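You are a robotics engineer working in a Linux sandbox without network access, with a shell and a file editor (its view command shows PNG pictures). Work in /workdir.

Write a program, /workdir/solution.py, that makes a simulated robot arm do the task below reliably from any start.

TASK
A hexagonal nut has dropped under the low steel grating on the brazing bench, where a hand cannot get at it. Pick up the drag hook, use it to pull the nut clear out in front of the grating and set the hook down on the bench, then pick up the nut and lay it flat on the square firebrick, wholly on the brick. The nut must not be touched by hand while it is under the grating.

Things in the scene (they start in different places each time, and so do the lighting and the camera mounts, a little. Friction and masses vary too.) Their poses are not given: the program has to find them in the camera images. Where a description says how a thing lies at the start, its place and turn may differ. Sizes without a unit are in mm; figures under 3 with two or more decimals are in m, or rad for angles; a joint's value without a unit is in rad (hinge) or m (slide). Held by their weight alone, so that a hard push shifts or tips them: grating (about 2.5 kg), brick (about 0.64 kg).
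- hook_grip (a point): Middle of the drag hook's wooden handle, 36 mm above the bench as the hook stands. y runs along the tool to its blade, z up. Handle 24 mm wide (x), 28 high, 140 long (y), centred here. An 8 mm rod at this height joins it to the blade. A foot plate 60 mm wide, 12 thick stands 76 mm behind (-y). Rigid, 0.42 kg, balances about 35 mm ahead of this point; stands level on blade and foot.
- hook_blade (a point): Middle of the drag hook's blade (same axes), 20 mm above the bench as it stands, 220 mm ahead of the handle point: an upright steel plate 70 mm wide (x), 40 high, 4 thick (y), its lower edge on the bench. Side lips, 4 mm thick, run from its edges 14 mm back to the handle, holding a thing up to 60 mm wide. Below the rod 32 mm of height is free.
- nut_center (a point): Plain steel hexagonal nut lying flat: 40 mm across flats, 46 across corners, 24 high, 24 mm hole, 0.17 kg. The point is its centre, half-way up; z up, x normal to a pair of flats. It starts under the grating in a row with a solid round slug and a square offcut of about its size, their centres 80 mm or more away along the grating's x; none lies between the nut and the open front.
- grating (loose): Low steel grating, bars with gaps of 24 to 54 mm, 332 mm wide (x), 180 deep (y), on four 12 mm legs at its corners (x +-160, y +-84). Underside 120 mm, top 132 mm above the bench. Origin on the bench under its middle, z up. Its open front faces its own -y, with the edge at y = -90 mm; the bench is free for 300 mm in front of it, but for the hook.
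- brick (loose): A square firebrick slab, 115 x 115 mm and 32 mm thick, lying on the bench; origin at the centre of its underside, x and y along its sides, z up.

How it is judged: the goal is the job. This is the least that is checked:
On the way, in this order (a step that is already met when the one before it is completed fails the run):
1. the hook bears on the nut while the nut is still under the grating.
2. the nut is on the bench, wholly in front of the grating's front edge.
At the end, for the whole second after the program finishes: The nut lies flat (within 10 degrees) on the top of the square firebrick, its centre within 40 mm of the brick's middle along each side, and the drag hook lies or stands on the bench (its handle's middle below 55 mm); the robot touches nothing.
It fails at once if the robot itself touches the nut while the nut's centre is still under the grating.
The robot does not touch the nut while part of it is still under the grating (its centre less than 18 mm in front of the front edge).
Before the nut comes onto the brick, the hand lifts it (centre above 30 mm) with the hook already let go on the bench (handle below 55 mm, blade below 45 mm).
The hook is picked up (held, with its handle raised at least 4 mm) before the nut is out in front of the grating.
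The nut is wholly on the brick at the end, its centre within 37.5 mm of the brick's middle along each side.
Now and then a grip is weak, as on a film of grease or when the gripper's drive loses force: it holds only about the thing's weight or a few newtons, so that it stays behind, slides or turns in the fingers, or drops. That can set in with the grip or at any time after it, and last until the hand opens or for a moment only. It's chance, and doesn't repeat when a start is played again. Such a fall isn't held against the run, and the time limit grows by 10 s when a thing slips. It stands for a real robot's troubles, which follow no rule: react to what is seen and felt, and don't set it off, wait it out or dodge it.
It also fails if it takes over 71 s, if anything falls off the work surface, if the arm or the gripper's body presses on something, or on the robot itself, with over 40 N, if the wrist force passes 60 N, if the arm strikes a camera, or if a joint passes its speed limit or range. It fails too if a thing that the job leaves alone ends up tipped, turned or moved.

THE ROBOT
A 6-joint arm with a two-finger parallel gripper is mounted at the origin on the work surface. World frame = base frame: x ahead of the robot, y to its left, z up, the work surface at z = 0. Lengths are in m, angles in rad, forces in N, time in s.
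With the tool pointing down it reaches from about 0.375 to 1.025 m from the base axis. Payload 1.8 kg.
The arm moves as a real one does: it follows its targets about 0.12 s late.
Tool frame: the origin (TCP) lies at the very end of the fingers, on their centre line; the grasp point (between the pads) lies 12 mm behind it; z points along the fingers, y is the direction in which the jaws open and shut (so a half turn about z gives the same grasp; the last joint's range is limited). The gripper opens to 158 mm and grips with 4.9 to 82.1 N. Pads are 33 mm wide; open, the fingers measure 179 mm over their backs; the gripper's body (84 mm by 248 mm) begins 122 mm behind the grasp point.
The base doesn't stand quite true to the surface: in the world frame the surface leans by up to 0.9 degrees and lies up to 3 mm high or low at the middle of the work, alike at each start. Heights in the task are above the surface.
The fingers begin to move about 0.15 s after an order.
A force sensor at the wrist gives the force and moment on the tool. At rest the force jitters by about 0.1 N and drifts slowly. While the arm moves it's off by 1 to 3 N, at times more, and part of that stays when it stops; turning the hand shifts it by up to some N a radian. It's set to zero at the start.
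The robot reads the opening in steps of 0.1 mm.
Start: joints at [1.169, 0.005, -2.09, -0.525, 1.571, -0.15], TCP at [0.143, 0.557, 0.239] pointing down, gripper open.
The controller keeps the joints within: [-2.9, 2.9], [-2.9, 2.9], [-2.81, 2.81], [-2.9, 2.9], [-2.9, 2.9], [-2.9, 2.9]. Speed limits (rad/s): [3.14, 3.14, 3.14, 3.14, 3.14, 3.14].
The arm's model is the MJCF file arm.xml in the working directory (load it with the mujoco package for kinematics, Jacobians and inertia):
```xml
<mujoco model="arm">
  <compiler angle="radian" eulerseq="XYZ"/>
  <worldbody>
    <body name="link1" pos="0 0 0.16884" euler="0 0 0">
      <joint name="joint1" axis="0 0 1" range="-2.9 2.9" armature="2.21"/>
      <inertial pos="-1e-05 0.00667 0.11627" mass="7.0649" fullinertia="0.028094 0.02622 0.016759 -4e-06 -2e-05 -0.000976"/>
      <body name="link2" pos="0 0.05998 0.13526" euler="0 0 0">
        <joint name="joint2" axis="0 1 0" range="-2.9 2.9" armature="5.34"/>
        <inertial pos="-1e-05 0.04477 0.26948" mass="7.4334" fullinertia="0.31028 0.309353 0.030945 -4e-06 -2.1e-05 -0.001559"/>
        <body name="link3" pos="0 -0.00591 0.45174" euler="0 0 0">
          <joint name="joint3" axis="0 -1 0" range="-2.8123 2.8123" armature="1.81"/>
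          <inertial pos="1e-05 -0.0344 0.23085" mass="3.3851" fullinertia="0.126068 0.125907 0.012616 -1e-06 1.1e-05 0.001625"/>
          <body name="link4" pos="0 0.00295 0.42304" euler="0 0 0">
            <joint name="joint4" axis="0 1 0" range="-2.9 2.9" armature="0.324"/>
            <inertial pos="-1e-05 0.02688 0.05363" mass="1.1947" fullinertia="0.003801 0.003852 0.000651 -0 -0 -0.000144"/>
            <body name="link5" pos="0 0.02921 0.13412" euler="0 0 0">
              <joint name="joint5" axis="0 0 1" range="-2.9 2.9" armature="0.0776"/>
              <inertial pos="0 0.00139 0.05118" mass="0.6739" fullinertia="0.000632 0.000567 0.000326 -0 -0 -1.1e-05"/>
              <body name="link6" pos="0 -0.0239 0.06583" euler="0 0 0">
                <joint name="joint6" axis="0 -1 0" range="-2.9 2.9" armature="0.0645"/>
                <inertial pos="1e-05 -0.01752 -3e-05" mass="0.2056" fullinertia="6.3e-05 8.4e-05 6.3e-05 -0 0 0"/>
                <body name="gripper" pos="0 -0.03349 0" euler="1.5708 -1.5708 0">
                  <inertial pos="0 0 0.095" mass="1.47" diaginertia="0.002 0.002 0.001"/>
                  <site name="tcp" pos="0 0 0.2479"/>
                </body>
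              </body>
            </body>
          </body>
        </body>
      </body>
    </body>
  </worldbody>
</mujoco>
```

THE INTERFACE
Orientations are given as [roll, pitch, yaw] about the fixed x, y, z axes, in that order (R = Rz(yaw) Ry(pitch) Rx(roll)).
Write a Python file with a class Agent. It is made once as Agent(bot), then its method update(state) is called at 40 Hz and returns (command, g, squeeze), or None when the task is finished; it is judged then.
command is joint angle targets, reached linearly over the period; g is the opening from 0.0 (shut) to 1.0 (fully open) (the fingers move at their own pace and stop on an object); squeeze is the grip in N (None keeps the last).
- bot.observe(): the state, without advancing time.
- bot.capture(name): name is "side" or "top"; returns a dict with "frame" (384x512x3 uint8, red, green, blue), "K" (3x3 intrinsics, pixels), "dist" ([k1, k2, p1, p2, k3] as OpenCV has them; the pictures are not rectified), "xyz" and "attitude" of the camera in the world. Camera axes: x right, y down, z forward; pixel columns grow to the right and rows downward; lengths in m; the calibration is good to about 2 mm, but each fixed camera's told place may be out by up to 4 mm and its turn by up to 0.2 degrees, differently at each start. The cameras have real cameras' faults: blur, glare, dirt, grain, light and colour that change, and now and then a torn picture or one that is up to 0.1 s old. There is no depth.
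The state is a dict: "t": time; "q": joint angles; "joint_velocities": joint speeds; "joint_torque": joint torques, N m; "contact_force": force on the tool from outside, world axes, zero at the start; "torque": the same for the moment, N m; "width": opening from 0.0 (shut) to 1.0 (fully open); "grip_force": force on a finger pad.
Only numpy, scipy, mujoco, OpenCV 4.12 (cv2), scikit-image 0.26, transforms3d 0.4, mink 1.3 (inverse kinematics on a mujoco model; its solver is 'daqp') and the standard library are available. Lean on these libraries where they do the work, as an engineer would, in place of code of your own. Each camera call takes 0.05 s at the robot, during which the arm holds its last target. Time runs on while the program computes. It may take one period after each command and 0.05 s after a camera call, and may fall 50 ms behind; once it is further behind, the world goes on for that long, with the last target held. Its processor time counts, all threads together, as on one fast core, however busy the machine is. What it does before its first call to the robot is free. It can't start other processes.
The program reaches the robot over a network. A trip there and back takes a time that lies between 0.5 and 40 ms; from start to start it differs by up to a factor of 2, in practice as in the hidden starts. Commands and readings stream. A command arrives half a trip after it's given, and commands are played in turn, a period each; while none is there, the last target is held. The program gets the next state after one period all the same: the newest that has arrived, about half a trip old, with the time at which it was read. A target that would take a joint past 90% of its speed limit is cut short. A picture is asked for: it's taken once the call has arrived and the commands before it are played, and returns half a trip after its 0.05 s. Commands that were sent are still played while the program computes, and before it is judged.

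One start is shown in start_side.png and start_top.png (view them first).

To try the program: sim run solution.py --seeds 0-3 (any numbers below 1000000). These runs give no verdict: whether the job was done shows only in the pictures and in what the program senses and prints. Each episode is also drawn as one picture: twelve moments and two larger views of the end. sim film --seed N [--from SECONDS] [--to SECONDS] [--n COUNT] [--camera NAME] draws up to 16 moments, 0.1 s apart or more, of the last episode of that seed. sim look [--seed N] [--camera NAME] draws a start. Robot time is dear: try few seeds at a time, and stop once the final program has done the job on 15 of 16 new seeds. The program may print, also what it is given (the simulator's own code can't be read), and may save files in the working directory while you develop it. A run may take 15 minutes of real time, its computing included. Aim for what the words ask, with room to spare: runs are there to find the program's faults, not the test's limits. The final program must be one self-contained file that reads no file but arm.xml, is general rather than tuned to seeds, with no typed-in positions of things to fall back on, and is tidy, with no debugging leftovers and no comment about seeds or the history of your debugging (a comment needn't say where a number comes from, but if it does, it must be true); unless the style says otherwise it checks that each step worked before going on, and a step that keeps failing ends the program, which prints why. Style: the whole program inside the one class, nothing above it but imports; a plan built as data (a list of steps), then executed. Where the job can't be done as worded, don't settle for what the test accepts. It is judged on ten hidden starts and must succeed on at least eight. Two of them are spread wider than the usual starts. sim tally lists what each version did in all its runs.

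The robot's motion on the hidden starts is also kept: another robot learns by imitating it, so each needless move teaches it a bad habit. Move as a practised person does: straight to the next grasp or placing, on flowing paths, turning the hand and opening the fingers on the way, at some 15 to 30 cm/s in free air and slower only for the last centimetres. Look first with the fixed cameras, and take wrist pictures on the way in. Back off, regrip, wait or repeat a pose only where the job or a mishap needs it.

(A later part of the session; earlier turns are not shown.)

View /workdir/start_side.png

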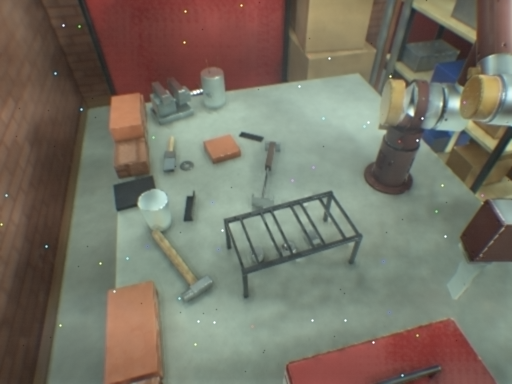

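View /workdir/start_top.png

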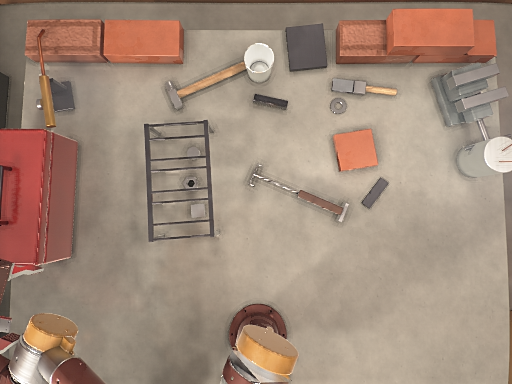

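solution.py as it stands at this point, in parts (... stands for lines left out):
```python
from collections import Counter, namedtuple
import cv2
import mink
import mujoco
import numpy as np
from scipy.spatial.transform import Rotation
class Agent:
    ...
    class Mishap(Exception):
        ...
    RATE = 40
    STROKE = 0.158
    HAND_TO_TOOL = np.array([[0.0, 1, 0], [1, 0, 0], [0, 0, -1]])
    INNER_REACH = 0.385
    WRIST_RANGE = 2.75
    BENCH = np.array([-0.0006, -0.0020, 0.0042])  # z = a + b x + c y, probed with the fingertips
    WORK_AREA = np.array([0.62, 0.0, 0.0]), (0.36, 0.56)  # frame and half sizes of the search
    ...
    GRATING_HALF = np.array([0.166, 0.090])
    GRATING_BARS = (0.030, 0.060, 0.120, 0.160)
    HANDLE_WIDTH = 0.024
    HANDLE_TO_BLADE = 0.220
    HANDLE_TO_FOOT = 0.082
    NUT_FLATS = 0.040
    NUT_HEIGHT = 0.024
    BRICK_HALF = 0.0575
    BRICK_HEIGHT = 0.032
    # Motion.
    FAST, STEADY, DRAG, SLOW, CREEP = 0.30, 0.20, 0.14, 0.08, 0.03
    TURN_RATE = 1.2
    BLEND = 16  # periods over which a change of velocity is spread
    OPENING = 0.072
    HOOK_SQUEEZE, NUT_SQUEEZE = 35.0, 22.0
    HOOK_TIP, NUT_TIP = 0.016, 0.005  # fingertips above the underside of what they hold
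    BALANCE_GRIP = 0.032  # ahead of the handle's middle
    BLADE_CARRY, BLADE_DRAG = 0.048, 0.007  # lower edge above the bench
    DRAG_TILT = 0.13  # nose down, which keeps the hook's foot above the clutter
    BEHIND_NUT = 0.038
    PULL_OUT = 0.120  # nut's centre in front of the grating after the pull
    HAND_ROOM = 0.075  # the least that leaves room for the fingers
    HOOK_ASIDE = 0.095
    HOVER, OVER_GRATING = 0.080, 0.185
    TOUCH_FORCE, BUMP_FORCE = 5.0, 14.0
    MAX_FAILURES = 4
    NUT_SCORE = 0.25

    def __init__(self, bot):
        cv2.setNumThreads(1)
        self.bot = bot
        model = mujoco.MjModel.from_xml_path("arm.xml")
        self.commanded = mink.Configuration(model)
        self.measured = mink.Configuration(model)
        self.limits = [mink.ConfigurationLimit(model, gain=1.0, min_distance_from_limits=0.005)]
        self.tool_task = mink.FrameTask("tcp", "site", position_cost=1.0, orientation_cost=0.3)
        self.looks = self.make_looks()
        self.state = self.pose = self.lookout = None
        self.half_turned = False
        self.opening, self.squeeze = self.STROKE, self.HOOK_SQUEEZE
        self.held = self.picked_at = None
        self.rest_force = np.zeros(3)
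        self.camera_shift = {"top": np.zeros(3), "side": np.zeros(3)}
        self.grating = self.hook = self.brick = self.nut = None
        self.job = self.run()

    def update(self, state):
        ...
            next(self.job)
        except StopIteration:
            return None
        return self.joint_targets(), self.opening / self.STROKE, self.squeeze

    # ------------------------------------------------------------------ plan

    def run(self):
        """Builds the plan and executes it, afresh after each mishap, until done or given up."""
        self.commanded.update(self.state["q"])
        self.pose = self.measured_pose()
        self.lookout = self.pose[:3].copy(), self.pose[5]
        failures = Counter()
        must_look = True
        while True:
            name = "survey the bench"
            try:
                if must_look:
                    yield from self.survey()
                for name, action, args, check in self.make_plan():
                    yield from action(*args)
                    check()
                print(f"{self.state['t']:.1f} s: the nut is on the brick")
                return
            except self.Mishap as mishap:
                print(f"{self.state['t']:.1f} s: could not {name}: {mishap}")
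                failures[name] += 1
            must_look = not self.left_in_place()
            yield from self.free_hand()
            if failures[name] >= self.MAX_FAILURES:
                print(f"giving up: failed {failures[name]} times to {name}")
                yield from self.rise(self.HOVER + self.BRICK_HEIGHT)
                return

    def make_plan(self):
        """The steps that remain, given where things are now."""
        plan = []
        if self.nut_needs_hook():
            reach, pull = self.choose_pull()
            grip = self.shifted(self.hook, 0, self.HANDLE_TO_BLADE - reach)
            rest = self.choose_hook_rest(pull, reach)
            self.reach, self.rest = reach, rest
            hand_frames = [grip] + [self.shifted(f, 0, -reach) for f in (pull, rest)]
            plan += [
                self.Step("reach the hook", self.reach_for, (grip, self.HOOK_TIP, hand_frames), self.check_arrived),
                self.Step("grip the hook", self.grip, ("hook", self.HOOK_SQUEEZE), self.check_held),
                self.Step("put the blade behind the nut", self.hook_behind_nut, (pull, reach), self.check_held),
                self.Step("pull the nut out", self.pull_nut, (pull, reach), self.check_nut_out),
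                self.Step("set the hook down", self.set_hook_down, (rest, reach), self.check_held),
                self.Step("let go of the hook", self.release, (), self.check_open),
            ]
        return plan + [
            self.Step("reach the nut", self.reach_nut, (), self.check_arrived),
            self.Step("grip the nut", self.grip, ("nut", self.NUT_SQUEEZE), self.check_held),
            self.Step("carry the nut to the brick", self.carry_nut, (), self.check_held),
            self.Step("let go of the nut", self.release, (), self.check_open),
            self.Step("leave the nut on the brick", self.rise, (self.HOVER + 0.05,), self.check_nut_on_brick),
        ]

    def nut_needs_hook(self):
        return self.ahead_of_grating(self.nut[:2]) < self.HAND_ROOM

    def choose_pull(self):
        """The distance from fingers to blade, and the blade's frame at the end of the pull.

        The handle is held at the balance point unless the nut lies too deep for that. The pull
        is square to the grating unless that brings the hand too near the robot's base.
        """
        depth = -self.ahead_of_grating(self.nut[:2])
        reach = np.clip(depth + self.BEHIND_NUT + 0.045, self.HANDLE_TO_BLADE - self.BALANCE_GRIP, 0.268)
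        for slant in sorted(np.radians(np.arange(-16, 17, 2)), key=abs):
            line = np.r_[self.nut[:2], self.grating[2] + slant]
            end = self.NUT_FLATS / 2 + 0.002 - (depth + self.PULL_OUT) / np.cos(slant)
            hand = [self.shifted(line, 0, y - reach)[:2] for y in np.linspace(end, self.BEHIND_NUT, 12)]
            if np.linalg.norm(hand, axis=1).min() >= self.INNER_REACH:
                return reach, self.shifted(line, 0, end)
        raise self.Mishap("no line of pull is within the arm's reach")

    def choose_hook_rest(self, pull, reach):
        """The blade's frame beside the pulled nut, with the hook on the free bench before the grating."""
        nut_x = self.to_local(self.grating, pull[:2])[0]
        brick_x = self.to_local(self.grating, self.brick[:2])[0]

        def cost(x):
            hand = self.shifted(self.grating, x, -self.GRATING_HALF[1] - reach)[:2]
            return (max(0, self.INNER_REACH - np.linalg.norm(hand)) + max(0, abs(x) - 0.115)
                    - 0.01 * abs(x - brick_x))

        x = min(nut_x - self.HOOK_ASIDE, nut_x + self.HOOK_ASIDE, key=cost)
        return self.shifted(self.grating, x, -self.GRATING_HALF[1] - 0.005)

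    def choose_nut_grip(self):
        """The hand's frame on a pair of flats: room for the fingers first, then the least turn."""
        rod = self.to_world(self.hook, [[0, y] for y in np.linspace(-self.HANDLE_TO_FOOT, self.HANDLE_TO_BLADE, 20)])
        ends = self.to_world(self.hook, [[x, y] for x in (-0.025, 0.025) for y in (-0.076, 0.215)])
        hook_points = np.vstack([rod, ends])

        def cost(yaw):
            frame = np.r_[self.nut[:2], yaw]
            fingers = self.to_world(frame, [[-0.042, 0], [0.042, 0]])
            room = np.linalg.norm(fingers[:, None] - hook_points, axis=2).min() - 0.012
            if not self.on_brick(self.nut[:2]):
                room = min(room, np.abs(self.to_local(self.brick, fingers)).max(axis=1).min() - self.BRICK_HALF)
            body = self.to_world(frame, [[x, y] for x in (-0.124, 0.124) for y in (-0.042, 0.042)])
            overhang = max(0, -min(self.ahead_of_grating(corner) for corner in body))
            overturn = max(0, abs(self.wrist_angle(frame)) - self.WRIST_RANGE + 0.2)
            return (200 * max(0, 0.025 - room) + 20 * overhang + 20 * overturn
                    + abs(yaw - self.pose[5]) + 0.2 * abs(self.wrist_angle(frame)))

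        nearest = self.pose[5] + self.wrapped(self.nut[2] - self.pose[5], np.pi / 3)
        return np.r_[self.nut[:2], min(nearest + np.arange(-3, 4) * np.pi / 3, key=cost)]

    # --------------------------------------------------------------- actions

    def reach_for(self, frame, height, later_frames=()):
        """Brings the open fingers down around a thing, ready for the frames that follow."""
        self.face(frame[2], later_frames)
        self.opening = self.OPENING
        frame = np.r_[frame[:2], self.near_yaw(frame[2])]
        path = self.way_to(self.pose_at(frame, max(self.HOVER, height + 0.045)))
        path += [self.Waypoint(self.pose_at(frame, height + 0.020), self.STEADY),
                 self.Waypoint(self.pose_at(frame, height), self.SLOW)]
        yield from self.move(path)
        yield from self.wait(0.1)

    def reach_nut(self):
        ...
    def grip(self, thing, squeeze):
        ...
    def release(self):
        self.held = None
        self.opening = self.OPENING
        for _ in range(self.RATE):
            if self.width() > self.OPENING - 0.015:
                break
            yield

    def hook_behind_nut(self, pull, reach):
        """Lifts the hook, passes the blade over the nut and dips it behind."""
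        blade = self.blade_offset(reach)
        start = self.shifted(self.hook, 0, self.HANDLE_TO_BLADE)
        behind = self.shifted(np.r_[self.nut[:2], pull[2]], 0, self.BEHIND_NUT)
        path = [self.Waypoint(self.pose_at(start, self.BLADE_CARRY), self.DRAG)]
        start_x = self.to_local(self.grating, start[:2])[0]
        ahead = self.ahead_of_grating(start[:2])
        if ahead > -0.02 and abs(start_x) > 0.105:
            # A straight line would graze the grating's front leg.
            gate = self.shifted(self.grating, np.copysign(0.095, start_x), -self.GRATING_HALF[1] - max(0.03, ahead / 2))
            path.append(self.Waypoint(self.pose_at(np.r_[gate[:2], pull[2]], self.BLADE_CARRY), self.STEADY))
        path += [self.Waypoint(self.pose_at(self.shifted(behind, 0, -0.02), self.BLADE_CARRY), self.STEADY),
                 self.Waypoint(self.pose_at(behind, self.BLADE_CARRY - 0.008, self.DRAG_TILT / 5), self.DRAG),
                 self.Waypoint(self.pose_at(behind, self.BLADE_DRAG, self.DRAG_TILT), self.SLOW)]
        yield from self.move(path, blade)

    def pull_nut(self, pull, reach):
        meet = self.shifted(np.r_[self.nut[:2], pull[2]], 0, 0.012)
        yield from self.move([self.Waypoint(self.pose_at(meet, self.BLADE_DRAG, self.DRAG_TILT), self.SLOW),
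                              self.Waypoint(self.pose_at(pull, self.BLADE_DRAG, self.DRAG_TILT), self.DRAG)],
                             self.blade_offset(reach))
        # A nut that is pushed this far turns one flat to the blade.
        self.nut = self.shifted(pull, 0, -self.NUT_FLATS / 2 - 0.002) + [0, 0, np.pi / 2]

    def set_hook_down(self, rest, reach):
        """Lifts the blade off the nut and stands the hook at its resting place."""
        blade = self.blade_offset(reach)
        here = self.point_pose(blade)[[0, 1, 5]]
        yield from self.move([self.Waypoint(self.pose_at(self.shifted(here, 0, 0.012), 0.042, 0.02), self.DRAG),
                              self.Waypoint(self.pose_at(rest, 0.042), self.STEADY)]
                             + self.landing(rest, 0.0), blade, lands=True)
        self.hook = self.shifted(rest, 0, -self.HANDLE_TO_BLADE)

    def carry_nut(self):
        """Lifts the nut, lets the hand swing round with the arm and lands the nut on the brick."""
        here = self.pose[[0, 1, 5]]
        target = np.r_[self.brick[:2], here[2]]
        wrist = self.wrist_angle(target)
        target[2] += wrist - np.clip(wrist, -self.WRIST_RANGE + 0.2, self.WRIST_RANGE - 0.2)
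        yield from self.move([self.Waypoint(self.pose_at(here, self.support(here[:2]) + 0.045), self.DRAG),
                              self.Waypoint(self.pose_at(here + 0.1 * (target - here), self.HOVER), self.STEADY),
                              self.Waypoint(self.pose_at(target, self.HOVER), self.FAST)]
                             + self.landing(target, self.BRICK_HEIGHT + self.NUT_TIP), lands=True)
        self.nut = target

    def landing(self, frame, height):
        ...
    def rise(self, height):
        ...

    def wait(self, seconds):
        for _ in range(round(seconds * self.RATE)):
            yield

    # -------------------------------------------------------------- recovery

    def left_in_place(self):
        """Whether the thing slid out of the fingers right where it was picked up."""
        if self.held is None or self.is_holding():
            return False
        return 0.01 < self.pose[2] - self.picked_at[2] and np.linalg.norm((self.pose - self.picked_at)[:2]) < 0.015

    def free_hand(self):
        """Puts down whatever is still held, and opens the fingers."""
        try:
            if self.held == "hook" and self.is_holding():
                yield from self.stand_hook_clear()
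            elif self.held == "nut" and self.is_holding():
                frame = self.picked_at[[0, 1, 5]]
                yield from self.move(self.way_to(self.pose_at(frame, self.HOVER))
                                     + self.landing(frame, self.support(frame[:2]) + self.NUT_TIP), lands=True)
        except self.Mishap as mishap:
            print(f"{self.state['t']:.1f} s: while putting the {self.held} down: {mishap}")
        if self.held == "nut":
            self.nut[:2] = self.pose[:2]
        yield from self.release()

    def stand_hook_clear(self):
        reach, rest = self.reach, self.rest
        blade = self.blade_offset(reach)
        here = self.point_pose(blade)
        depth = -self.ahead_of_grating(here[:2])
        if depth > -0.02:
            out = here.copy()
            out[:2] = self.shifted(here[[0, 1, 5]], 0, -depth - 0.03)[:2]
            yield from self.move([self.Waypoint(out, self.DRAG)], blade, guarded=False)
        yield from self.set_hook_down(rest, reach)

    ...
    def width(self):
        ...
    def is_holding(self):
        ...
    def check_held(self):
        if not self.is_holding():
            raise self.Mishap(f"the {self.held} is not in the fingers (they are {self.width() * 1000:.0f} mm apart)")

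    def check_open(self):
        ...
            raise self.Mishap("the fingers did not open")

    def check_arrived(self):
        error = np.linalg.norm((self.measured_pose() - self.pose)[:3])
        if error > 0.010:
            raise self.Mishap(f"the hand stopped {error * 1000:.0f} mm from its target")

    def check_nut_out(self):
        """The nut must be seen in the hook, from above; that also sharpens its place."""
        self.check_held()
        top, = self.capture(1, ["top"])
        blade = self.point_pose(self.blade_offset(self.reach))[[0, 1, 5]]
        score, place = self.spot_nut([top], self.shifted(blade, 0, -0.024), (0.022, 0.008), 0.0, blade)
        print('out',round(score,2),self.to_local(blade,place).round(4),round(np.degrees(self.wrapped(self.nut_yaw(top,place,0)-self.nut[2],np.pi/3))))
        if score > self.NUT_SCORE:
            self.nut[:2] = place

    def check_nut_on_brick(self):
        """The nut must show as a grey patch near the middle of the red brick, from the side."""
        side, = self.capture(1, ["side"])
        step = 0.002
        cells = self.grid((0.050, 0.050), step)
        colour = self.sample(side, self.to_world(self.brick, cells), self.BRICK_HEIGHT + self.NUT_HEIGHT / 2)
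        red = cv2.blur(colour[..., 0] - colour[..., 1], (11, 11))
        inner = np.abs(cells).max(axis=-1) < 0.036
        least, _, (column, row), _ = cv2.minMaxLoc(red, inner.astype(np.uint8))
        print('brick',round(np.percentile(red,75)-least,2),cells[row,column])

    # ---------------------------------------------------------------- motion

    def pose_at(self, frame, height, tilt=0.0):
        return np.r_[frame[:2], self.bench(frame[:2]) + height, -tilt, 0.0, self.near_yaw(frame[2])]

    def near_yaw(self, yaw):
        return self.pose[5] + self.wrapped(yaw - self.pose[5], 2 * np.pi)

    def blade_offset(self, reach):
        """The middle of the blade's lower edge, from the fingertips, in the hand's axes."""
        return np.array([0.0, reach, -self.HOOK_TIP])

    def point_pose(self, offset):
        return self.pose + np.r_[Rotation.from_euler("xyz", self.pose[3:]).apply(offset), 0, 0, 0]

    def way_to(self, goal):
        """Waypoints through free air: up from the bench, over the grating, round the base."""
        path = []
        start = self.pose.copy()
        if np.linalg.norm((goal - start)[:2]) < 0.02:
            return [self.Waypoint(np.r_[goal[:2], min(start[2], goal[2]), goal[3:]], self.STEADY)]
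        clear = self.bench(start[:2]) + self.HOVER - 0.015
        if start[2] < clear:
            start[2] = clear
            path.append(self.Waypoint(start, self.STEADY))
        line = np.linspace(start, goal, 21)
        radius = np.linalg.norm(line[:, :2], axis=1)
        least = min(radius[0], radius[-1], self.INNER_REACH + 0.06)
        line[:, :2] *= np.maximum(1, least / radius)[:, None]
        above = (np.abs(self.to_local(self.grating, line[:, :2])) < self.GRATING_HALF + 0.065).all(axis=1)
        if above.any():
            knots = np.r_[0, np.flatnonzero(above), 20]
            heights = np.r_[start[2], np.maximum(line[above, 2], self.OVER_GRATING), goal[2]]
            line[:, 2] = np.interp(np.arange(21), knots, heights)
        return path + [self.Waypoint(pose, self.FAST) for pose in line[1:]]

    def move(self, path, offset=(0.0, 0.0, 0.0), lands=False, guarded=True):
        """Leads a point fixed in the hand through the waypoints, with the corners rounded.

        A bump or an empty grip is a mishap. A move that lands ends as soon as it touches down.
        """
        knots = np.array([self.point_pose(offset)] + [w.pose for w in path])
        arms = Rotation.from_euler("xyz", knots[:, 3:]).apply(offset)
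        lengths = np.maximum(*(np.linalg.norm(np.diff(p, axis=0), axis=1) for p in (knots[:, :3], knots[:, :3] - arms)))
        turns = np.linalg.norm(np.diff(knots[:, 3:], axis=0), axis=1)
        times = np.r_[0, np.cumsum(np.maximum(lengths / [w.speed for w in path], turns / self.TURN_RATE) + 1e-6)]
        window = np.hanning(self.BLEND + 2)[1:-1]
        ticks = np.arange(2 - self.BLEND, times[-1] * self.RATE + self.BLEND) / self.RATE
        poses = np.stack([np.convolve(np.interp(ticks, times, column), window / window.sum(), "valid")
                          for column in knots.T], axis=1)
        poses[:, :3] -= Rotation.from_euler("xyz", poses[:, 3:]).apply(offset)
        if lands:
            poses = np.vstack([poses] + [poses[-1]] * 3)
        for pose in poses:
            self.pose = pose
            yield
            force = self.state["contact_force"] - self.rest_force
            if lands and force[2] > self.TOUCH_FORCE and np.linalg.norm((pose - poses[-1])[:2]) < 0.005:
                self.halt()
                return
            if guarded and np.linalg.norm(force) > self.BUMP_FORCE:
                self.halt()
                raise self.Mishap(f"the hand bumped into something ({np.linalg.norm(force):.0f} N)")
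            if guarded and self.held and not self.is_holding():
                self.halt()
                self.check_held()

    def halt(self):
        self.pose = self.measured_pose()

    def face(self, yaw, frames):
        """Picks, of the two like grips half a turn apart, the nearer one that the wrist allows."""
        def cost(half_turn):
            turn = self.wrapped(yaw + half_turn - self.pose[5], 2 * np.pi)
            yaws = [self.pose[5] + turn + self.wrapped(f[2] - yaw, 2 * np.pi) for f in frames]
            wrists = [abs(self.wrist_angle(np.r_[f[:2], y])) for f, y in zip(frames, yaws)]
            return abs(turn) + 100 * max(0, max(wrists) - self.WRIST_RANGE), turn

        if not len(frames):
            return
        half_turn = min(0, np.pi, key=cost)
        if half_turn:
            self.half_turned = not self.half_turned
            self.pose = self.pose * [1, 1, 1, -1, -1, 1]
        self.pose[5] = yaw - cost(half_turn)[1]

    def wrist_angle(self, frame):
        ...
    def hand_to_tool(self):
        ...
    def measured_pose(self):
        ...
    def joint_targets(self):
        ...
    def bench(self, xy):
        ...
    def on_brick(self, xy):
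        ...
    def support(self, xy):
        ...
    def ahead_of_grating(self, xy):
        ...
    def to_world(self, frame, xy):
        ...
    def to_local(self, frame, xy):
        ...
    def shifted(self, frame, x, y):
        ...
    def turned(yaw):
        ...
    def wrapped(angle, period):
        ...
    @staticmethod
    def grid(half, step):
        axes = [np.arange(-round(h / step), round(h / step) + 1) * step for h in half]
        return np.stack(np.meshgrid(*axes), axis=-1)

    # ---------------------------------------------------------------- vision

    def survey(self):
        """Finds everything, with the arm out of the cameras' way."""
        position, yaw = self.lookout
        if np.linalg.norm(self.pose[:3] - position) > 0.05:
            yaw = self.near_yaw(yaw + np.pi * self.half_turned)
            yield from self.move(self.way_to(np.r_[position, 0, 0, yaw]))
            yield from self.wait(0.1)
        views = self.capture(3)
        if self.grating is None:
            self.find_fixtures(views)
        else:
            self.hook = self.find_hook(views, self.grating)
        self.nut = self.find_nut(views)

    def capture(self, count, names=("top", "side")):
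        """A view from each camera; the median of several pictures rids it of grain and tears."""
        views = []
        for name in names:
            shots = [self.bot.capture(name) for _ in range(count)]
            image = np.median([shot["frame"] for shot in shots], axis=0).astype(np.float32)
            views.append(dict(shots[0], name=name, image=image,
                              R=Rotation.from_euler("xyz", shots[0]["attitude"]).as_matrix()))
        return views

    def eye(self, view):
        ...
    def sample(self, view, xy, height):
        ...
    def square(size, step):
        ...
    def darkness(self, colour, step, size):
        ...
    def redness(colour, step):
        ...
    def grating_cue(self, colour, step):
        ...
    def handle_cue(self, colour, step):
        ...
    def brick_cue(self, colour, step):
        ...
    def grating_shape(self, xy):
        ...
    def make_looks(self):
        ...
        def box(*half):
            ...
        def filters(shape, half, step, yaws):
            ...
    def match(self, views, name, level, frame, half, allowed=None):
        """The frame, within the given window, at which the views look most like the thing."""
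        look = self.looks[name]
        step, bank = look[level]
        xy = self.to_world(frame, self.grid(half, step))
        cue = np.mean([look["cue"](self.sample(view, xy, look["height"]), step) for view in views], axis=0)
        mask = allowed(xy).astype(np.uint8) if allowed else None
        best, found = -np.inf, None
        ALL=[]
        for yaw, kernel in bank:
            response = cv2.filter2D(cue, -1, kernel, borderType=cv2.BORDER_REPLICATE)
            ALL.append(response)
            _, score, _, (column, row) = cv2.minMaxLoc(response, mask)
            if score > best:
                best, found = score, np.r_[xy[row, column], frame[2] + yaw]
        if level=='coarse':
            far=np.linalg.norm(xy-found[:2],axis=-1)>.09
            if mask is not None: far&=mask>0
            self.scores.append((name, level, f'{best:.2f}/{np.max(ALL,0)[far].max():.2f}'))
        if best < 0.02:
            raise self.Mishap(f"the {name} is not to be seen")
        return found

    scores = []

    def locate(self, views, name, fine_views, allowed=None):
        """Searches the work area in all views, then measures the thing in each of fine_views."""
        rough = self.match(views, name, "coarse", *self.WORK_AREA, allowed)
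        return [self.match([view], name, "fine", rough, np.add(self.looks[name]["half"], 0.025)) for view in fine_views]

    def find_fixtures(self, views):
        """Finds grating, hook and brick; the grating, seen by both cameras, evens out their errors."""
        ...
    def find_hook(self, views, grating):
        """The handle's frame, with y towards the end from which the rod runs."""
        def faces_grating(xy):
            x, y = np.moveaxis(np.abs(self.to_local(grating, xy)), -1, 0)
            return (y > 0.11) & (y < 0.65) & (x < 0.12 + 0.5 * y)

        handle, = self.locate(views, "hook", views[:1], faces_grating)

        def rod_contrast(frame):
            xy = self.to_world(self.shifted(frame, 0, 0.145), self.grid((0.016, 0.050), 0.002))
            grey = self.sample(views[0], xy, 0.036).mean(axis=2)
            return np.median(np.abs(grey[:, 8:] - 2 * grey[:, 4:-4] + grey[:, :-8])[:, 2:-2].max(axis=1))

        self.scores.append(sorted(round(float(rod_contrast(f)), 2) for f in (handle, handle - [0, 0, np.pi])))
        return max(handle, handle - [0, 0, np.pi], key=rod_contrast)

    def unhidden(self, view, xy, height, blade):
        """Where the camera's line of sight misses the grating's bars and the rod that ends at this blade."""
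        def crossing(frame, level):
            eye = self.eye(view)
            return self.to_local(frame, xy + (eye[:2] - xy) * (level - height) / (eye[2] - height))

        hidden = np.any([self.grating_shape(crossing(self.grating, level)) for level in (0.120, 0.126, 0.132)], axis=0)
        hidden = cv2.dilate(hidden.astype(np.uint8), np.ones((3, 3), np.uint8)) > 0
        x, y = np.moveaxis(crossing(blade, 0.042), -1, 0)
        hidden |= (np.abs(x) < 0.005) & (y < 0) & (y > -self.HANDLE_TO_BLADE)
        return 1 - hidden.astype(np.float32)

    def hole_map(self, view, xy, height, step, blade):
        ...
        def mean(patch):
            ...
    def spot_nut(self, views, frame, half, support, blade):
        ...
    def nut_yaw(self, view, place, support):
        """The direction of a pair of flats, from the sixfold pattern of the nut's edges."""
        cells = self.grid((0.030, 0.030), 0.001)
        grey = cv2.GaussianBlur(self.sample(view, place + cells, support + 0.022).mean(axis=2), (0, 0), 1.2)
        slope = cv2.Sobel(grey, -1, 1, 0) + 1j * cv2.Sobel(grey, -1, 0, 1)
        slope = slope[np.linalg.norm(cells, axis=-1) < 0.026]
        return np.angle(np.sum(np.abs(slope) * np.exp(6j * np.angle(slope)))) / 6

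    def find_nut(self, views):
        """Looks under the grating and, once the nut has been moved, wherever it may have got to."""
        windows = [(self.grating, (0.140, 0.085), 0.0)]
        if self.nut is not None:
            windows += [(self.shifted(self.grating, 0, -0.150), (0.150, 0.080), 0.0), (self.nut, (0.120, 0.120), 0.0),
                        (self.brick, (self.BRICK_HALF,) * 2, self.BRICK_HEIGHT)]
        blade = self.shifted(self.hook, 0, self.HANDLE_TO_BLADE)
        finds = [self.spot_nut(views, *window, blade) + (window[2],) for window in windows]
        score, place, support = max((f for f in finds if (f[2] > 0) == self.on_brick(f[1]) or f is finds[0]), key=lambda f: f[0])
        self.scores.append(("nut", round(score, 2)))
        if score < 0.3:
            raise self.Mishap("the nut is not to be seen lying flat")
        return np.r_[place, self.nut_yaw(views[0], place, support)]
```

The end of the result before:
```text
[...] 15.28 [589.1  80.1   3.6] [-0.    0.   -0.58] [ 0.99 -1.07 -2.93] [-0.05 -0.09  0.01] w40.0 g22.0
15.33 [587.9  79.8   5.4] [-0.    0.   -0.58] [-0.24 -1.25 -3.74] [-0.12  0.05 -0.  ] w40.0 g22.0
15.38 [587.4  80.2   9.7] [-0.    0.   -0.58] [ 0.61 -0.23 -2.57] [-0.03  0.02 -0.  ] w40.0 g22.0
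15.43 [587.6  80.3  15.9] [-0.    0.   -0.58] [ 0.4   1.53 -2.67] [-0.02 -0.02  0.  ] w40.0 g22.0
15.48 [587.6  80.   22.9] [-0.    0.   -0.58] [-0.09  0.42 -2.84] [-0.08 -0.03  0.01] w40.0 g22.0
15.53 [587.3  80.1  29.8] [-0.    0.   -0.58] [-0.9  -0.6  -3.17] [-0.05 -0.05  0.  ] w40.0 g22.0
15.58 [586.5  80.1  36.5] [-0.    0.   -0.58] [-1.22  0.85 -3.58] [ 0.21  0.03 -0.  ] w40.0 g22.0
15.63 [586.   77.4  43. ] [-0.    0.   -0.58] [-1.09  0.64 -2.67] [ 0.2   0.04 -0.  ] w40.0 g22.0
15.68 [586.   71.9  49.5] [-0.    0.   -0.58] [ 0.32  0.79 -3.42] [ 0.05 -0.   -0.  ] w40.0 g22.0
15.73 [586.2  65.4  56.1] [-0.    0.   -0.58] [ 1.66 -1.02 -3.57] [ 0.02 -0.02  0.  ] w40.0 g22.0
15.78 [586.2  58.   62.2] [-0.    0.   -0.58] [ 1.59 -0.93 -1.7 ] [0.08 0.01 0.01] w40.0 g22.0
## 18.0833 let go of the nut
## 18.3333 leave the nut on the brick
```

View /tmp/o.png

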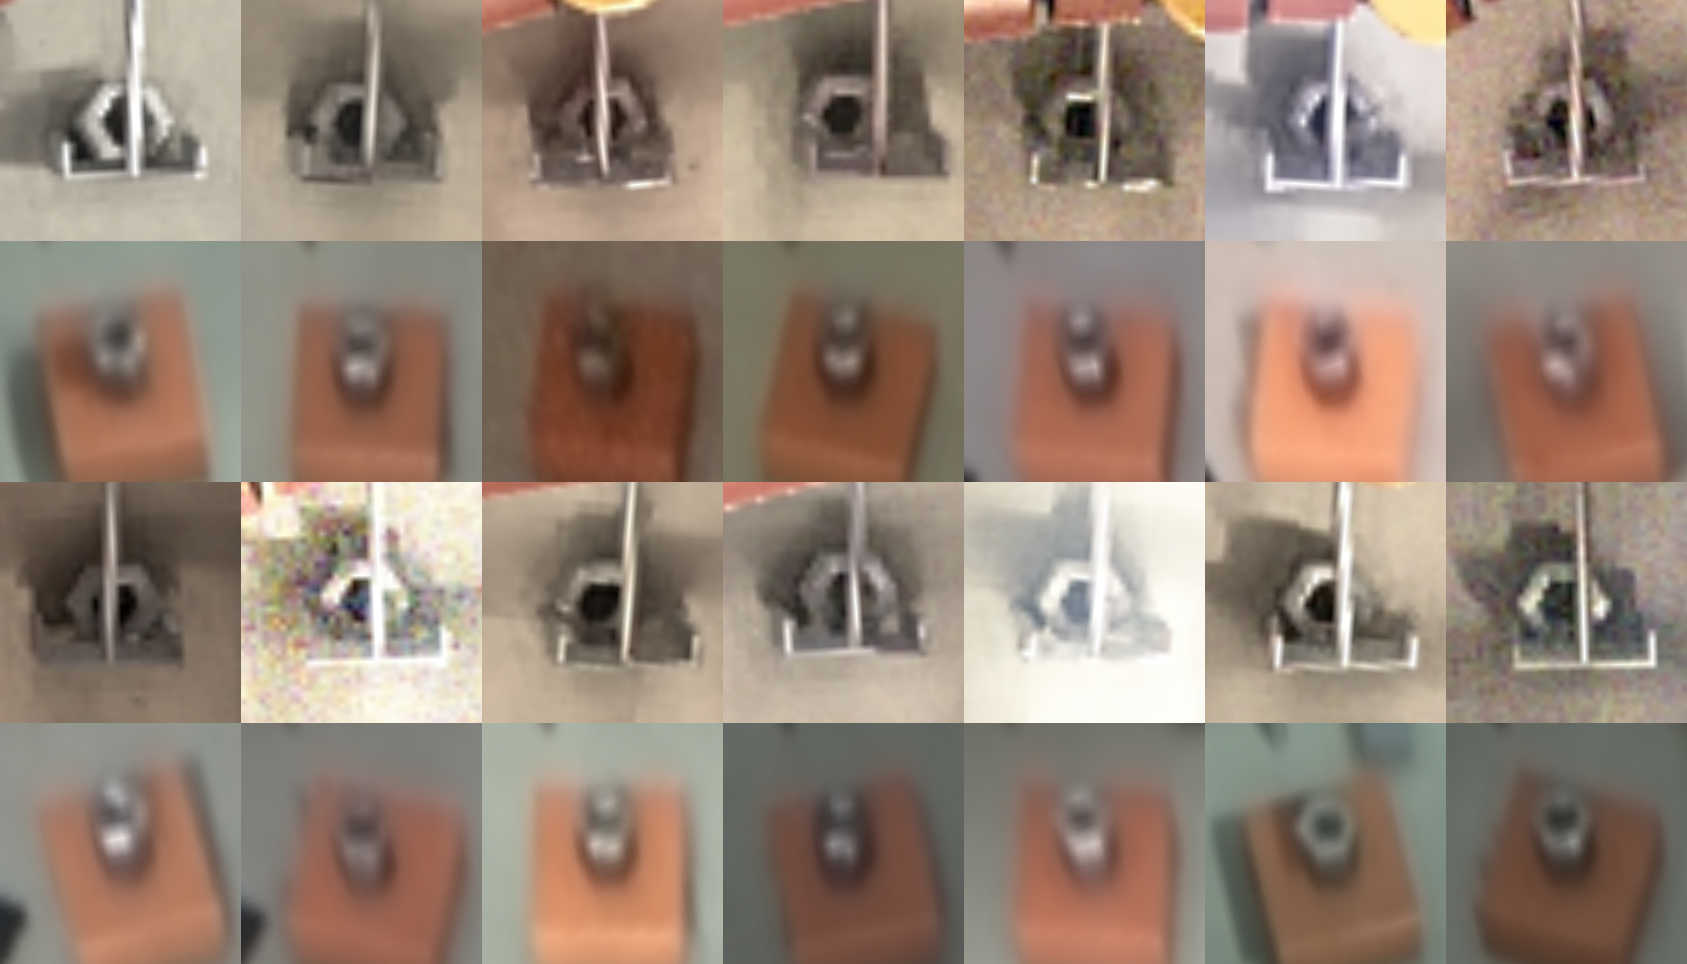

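```bash
cd /workdir; python - <<'E'
import re
s=open('solution.py').read()
def rep(a,b):
    global s
    assert s.count(a)==1,(s.count(a),a); s=s.replace(a,b)
def sub(a,z,b):
    global s
    i=s.index(a); j=s.index(z,i); s=s[:i]+b+s[j:]
sub('    def run(self):','    def choose_pull','''    def run(self):
        """Builds the plan and executes it, afresh after each mishap, until done or given up."""
        self.commanded.update(self.state["q"])
        self.pose = self.measured_pose()
        self.lookout = self.pose.copy()
        failures = Counter()
        look = self.survey
        while True:
            name = "find the things"
            try:
                yield from look()
                for name, action, args, check in self.make_plan():
                    yield from action(*args)
                    check()
                print(f"{self.state['t']:.1f} s: the nut is on the brick")
                return
            except self.Mishap as mishap:
                print(f"{self.state['t']:.1f} s: could not {name}: {mishap}")
                failures[name] += 1
            look = self.choose_look()
            yield from self.free_hand()
            if failures[name] >= self.MAX_FAILURES:
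                print(f"giving up: failed {failures[name]} times to {name}")
                yield from self.rise(self.RETREAT)
                return

    def make_plan(self):
        """The steps that remain, given where things are now."""
        if np.abs(self.to_local(self.brick, self.nut[:2])).max() < 0.025:
            return []
        plan = []
        must_pull = self.ahead_of_grating(self.nut[:2]) < self.HAND_ROOM
        if must_pull or self.hook_in_the_way():
            self.reach = self.choose_reach()
            pulls = [self.choose_pull()] if must_pull else []
            self.rest = self.choose_hook_rest(pulls[0] if must_pull else self.nut)
            grip = self.shifted(self.hook, 0, self.HANDLE_TO_BLADE - self.reach)
            later = [self.shifted(blade, 0, -self.reach) for blade in pulls + [self.rest]]
            # Held behind its balance point, the hook needs a harder grip to stay level.
            squeeze = np.interp(self.reach, self.REACH_RANGE, (self.HOOK_SQUEEZE, 75.0))
            plan += [self.Step("reach the hook", self.reach_handle, (grip, later), self.check_arrived),
                     self.Step("grip the hook", self.grip, ("hook", squeeze), self.check_held)]
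            for pull in pulls:
                plan += [self.Step("put the blade behind the nut", self.hook_behind_nut, (pull,), self.check_held),
                         self.Step("pull the nut out", self.pull_nut, (pull,), self.check_nut_out)]
            plan += [self.Step("set the hook down", self.set_hook_down, (), self.check_held),
                     self.Step("let go of the hook", self.release, (), self.check_open)]
        return plan + [
            self.Step("reach the nut", self.reach_nut, (), self.check_arrived),
            self.Step("grip the nut", self.grip, ("nut", self.NUT_SQUEEZE), self.check_held),
            self.Step("carry the nut to the brick", self.carry_nut, (), self.check_held),
            self.Step("let go of the nut", self.release, (), self.check_open),
            self.Step("leave the nut on the brick", self.rise, (self.RETREAT,), self.check_nut_on_brick)]

    def hook_in_the_way(self):
        """Whether the nut lies under the rod, or the hook leaves no room for the fingers."""
        x, y = self.to_local(self.hook, self.nut[:2])
        under_rod = abs(x) < 0.030 and 0 < y < self.HANDLE_TO_BLADE
        return under_rod or self.room_beside_hook(self.choose_nut_grip()) < 0.015

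    def choose_reach(self):
        """From fingers to blade: the handle is held at the balance point unless the nut lies too deep."""
        return np.clip(self.BEHIND_NUT + 0.045 - self.ahead_of_grating(self.nut[:2]), *self.REACH_RANGE)

''')
sub('    def choose_pull','        for slant in','''    def choose_pull(self):
        """The blade's frame at the end of the pull.

        The pull is square to the grating unless that brings the hand too near the robot's base.
        """
        depth = -self.ahead_of_grating(self.nut[:2])
''')
rep("0, y - reach)[:2] for y","0, y - self.reach)[:2] for y")
rep("return reach, self.shifted(line, 0, end)","return self.shifted(line, 0, end)")
rep("def choose_hook_rest(self, pull, reach):","def choose_hook_rest(self, nut):")
rep("self.to_local(self.grating, pull[:2])[0]","self.to_local(self.grating, nut[:2])[0]")
rep("-self.GRATING_HALF[1] - reach)","-self.GRATING_HALF[1] - self.reach)")
rep("x = min(nut_x - self.HOOK_ASIDE, nut_x + self.HOOK_ASIDE, key=cost)","x = np.clip(min(nut_x - self.HOOK_ASIDE, nut_x + self.HOOK_ASIDE, key=cost), -0.115, 0.115)")
sub('    def choose_nut_grip','            body = self','''    def fingers(self, frame):
        return self.to_world(frame, [[-0.042, 0], [0.042, 0]])

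    def room_beside_hook(self, frame):
        """From the middle of the nearer open finger to the hook."""
        spine = [[0, y] for y in np.linspace(-self.HANDLE_TO_FOOT, self.HANDLE_TO_BLADE, 30)]
        ends = [[x, y] for x in (-0.024, 0.024) for y in (-0.076, 0.214)]
        gaps = self.fingers(frame)[:, None] - self.to_world(self.hook, spine + ends)
        return np.linalg.norm(gaps, axis=2).min() - self.HANDLE_WIDTH / 2

    def choose_nut_grip(self):
        """The hand's frame on a pair of flats: room for the hand first, then the least turn."""
        def cost(yaw):
            frame = np.r_[self.nut[:2], yaw]
            room = self.room_beside_hook(frame)
            if not self.on_brick(self.nut[:2]):
                from_middle = np.abs(self.to_local(self.brick, self.fingers(frame))).max(axis=1).min()
                room = min(room, from_middle - self.BRICK_HALF)
''')
sub('    def reach_for(','        path = self.way_to','''    def reach_handle(self, grip, later):
        self.face(grip[2], [grip] + later)
        yield from self.reach_for(grip, self.HOOK_TIP)

    def reach_for(self, frame, height):
        """Brings the fingers down around a thing, setting their opening on the way."""
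        self.opening = self.OPENING
''')
rep('''        if not len(frames):
            return
''','')
rep('''    def hook_behind_nut(self, pull, reach):
        """Lifts the hook, passes the blade over the nut and dips it behind."""
        blade = self.blade_offset(reach)
''','''    def hook_behind_nut(self, pull):
        """Lifts the hook, passes the blade over the nut and dips it behind."""
''')
sub('        if ahead > -0.02 and abs(start_x)','            path.append(self.Waypoint(self.pose_at(np.r_[gate','''        askew = abs(self.wrapped(start[2] - pull[2], 2 * np.pi)) > 0.7
        if ahead > -0.02 and (abs(start_x) > 0.105 or askew):
            # Line up in front of the grating, or the hook would graze a leg.
            gate = self.shifted(self.grating, np.clip(start_x, -0.095, 0.095), -self.GRATING_HALF[1] - max(0.03, ahead / 2))
''')
rep("yield from self.move(path, blade)","yield from self.move(path, self.blade_offset())")
rep("def pull_nut(self, pull, reach):","def pull_nut(self, pull):")
rep("                             self.blade_offset(reach))","                             self.blade_offset())")
sub('    def set_hook_down','    def carry_nut','''    def set_hook_down(self):
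        """Lifts the blade off the nut and stands the hook at its resting place."""
        lifted = self.shifted(self.blade_frame(), 0, 0.012)
        yield from self.move([self.Waypoint(self.pose_at(lifted, self.BLADE_CARRY), self.DRAG),
                              self.Waypoint(self.pose_at(self.rest, self.BLADE_CARRY - 0.010), self.STEADY)]
                             + self.landing(self.rest, 0.0), self.blade_offset(), lands=True)
        self.hook = self.shifted(self.rest, 0, -self.HANDLE_TO_BLADE)

''')
rep('lets the hand swing round with the arm and lands the nut on the brick."""','turns the hand no more than the wrist needs, and lands the nut on the brick."""')
rep("(target - here), self.HOVER), self.STEADY)","(target - here), self.NUT_CARRY), self.STEADY)")
rep("self.pose_at(target, self.HOVER), self.FAST)","self.pose_at(target, self.NUT_CARRY), self.FAST)")
rep("self.support(here[:2]) + 0.045), self.DRAG)","0.045 + self.support(here[:2]) / 2), self.DRAG)")
rep("    HOVER, OVER_GRATING = 0.080, 0.185\n","    NUT_CARRY, HOVER, RETREAT, OVER_GRATING = 0.070, 0.080, 0.130, 0.185  # fingertip heights\n")
rep("    BALANCE_GRIP = 0.032  # ahead of the handle's middle\n","    REACH_RANGE = (0.188, 0.268)  # fingers to blade, from the balance point to the handle's tail\n")
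rep("    NUT_SCORE = 0.25\n","")
rep("self.held = self.picked_at = None","self.held = self.picked_at = self.reach = self.rest = None")
sub('    def left_in_place','    def free_hand','''    def choose_look(self):
        """The least looking that makes the scene known again after a mishap."""
        if self.held is None or self.is_holding():
            return self.survey
        lifted = self.pose - self.picked_at
        if lifted[2] > 0.01 and np.linalg.norm((self.lost_at - self.picked_at)[:2]) < 0.010:
            return self.trust_last_look
        return self.look_for_dropped_nut if self.held == "nut" else self.survey

    def trust_last_look(self):
        """A thing that slid out of the rising fingers still lies where it was gripped."""
        yield from ()

    def look_for_dropped_nut(self):
        """Swings the arm aside just far enough to uncover the place where the nut fell."""
        self.nut[:2] = self.lost_at[:2]
        aside = np.r_[self.turned(0.55) @ self.nut[:2], self.pose[5]]
        yield from self.move(self.way_to(self.pose_at(aside, self.OVER_GRATING)))
        yield from self.wait(0.1)
        self.nut = self.find_nut(self.capture(3, ["top"]), [(self.nut, (0.120, 0.120))], 0.4)

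''')
rep('''        if self.held == "nut":
            self.nut[:2] = self.pose[:2]
''','')
rep('''        reach, rest = self.reach, self.rest
        blade = self.blade_offset(reach)
        here = self.point_pose(blade)
        depth = -self.ahead_of_grating(here[:2])
        if depth > -0.02:
            out = here.copy()
            out[:2] = self.shifted(here[[0, 1, 5]], 0, -depth - 0.03)[:2]
            yield from self.move([self.Waypoint(out, self.DRAG)], blade, guarded=False)
        yield from self.set_hook_down(rest, reach)
''','''        """Draws the hook straight back from under the grating, then sets it down."""
        blade = self.blade_frame()
        ahead = self.ahead_of_grating(blade[:2])
        if ahead < 0.02:
            back = self.pose.copy()
            back[:2] += (self.shifted(blade, 0, ahead - 0.03) - blade)[:2]
            yield from self.move([self.Waypoint(back, self.DRAG)], guarded=False)
        yield from self.set_hook_down()
''')
rep('''        if not self.is_holding():
            raise''','''        if not self.is_holding():
            self.lost_at = self.measured_pose()
            raise''')
rep("self.held = self.picked_at = self.reach","self.held = self.picked_at = self.lost_at = self.reach")
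sub('    def check_nut_out','    # ---------------------------------------------------------------- motion','''    def check_nut_out(self):
        """From above, the nut must show in the hook more clearly than anywhere along the pull."""
        self.check_held()
        blade = self.blade_frame()
        pocket, lane = self.shifted(blade, 0, -0.022), self.shifted(blade, 0, 0.130)
        for count in (1, 3):
            views = self.capture(count, ["top"])
            # The rod crosses the nut's hole, and its place in the picture is not known exactly.
            score, place = max((self.spot_nut(views, pocket, (0.020, 0.006), 0.0, self.shifted(blade, x, 0))
                                for x in (-0.004, 0.0, 0.004)), key=lambda find: find[0])
            rival, _ = self.spot_nut(views, lane, (0.020, 0.120), 0.0, blade)
            print('out',round(score,2),round(rival,2))
            if score > max(rival, 0.15):
                self.nut[:2] = place
                return
        raise self.Mishap("the nut is not to be seen in the hook")

    def check_nut_on_brick(self):
        """From the side, the nut must show as a grey patch in the middle of the red brick."""
        cells = self.grid((0.040, 0.040), 0.002)
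        middle = np.abs(cells).max(axis=-1) < 0.013
        for count in (1, 3):
            side, = self.capture(count, ["side"])
            colour = self.sample(side, self.to_world(self.brick, cells), self.BRICK_HEIGHT + self.NUT_HEIGHT / 2)
            red = cv2.blur(colour[..., 0] - colour[..., 1], (11, 11))
            print('brick',round(np.percentile(red, 80) - red[middle].min(),2))
            if np.percentile(red, 80) - red[middle].min() > 0.08:
                return
        raise self.Mishap("the nut is not to be seen on the brick")

''')
rep('''    def blade_offset(self, reach):''','''    def blade_offset(self):''')
rep('''np.array([0.0, reach, -self.HOOK_TIP])
''','''np.array([0.0, self.reach, -self.HOOK_TIP])

    def blade_frame(self):
        return self.point_pose(self.blade_offset())[[0, 1, 5]]
''')
sub('    def way_to','    def move(','''    def way_to(self, goal):
        """Waypoints through free air: up from the bench, round the base, over the grating."""
        start = self.pose.copy()
        if np.linalg.norm((goal - start)[:2]) < 0.02:
            return [self.Waypoint(np.r_[goal[:2], min(start[2], goal[2]), goal[3:]], self.STEADY)]
        start[2] = max(start[2], self.bench(start[:2]) + self.HOVER - 0.015)
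        line = np.linspace(start, goal, 41)
        radius = np.linalg.norm(line[:, :2], axis=1)
        least = min(radius[0], radius[-1], self.INNER_REACH + 0.06)
        line[:, :2] *= np.maximum(1, least / radius)[:, None]
        margin = (np.abs(self.to_local(self.grating, line[:, :2])) - self.GRATING_HALF).max(axis=1)
        if margin.min() < 0.045:
            above = np.flatnonzero(margin < 0.085)
            heights = {0: start[2], len(line) - 1: goal[2]} | {i: max(line[i, 2], self.OVER_GRATING) for i in above}
            line[:, 2] = np.interp(np.arange(len(line)), *zip(*sorted(heights.items())))
        return ([self.Waypoint(line[0], self.STEADY)] + [self.Waypoint(pose, self.FAST) for pose in line[1:]]
                + [self.Waypoint(goal, self.STEADY)])

''')
sub('        for pose in poses:\n            self.pose = pose','    def face(','''        for pose in poses:
            stride, self.pose = pose - self.pose, pose
            yield
            force = self.state["contact_force"] - self.rest_force
            if lands and force[2] > self.TOUCH_FORCE and np.linalg.norm((pose - poses[-1])[:2]) < 0.012:
                self.pose = self.measured_pose()
                return
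            if guarded and np.linalg.norm(force) > self.BUMP_FORCE:
                self.pose = self.measured_pose()
                raise self.Mishap(f"the hand bumped into something ({np.linalg.norm(force):.0f} N)")
            if guarded and self.held:
                yield from self.stop_if_empty(stride)

    def stop_if_empty(self, stride):
        """If the grip is lost, opens the fingers and brakes smoothly, without sinking further."""
        try:
            self.check_held()
        except self.Mishap:
            self.opening = self.OPENING
            stride[2] = max(stride[2], 0)
            for share in np.linspace(1, 0, 8)[1:]:
                self.pose = self.pose + share * stride
                yield
            raise

''')
sub('    def survey','    def capture','''    def survey(self):
        """Finds everything, from the starting pose, where the arm is out of the cameras' way."""
        if np.linalg.norm((self.pose - self.lookout)[:3]) > 0.05:
            yaw = self.near_yaw(self.lookout[5] + np.pi * self.half_turned)
            wrist = self.wrist_angle(np.r_[self.lookout[:2], yaw])
            yaw += wrist - self.wrapped(wrist, 2 * np.pi)
            yield from self.move(self.way_to(np.r_[self.lookout[:3], 0, 0, yaw]))
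            yield from self.wait(0.1)
        views = self.capture(3)
        if self.grating is None:
            self.find_fixtures(views)
        else:
            self.hook = self.find_hook(views, self.grating)
        windows = [(self.grating, (0.140, 0.085))]
        if self.nut is not None:
            windows += [(self.shifted(self.grating, 0, -0.160), (0.140, 0.080)), (self.nut, (0.120, 0.120))]
        self.nut = self.find_nut(views, windows, 0.3)

''')
sub('    def find_nut','@@@' if False else '        return np.r_[place, self.nut_yaw','''    def find_nut(self, views, windows, least_score):
        """The frame of the likeliest nut in these windows, on the bench or on the brick."""
        blade = self.shifted(self.hook, 0, self.HANDLE_TO_BLADE)
        score, place = max((self.spot_nut(views, frame, half, 0.0, blade) for frame, half in windows),
                           key=lambda find: find[0])
        support = 0.0
        if np.linalg.norm(place - self.brick[:2]) < 2 * self.BRICK_HALF:
            raised_score, raised = self.spot_nut(views, np.r_[place, 0], (0.030, 0.030), self.BRICK_HEIGHT, blade)
            if self.on_brick(raised):
                score, place, support = raised_score, raised, self.BRICK_HEIGHT
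        print("nut", round(score, 2), place.round(3))
        if score < least_score:
            raise self.Mishap("the nut is not to be seen lying flat")
''')
rep("crossing(blade, 0.042)","crossing(blade, 0.040)")
# drop the score bookkeeping
s=s.replace("        ALL=[]\n","").replace("            ALL.append(response)\n","").replace("    scores = []\n\n","")
sub("        if level=='coarse':","        if best < 0.02","")
sub("        self.scores.append(sorted","        return max(handle","")
open('solution.py','w').write(s)
E
cat > t4.py <<'E'
import pickle,glob,numpy as np,time
from solution import Agent
class Bot:
    def capture(s,n): return s.c[n]
b=Bot();A=Agent(b); A.check_held=lambda:None
for f in sorted(glob.glob('runs/*')):
    D=pickle.load(open(f,'rb')); A.camera_shift=D['shift']
    m=[x for x in D['marks'] if x[1]=='set the hook down'][0]; s=[x for x in D['shots'] if x[0]>3 and x[1]=='top'][0]
    for k,v in m[2].items(): setattr(A,k,v)
    A.pose=[l[1] for l in D['log'] if l[0]['t']<m[0]][-1]; A.reach=.188
    b.c={'top':s[2],'side':D['shots'][-1][2]}
    t=time.time()
    for fn in (A.check_nut_out,A.check_nut_on_brick):
        try: fn()
        except A.Mishap as e: print('FAIL')
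    print('t',round(time.time()-t,3)); b.c['side']=D['shots'][3][2]
    try: A.check_nut_on_brick()
    except A.Mishap: print('|')
E
python t4.py | xargs | tr '|' '\n'
```

```text
out 0.91 0.03 brick 0.31 t 0.075 brick 0.01 brick 0.01 
 out 0.66 0.02 brick 0.28 t 0.073 brick 0.01 brick 0.01 
 out 0.37 0.03 brick 0.29 t 0.072 brick 0.02 brick 0.02 
 out 0.76 0.01 brick 0.29 t 0.071 brick 0.01 brick 0.01 
 out 1.09 0.01 brick 0.28 t 0.069 brick 0.01 brick 0.01 
 out 0.44 0.02 brick 0.17 t 0.072 brick 0.01 brick 0.01 
 out 0.77 0.05 brick 0.27 t 0.075 brick 0.02 brick 0.02 
 out 0.73 0.01 brick 0.28 t 0.063 brick 0.01 brick 0.01 
 out 0.55 0.02 brick 0.23 t 0.066 brick 0.01 brick 0.01 
 out 0.88 0.01 brick 0.31 t 0.072 brick 0.01 brick 0.01 
 out 0.27 0.01 brick 0.28 t 0.069 brick 0.02 brick 0.02 
 out 0.27 0.01 brick 0.3 t 0.061 brick 0.01 brick 0.01 
 out 1.05 0.02 brick 0.28 t 0.062 brick 0.01 brick 0.01 
 out 0.61 0.04 brick 0.31 t 0.066 brick 0.01 brick 0.01
```

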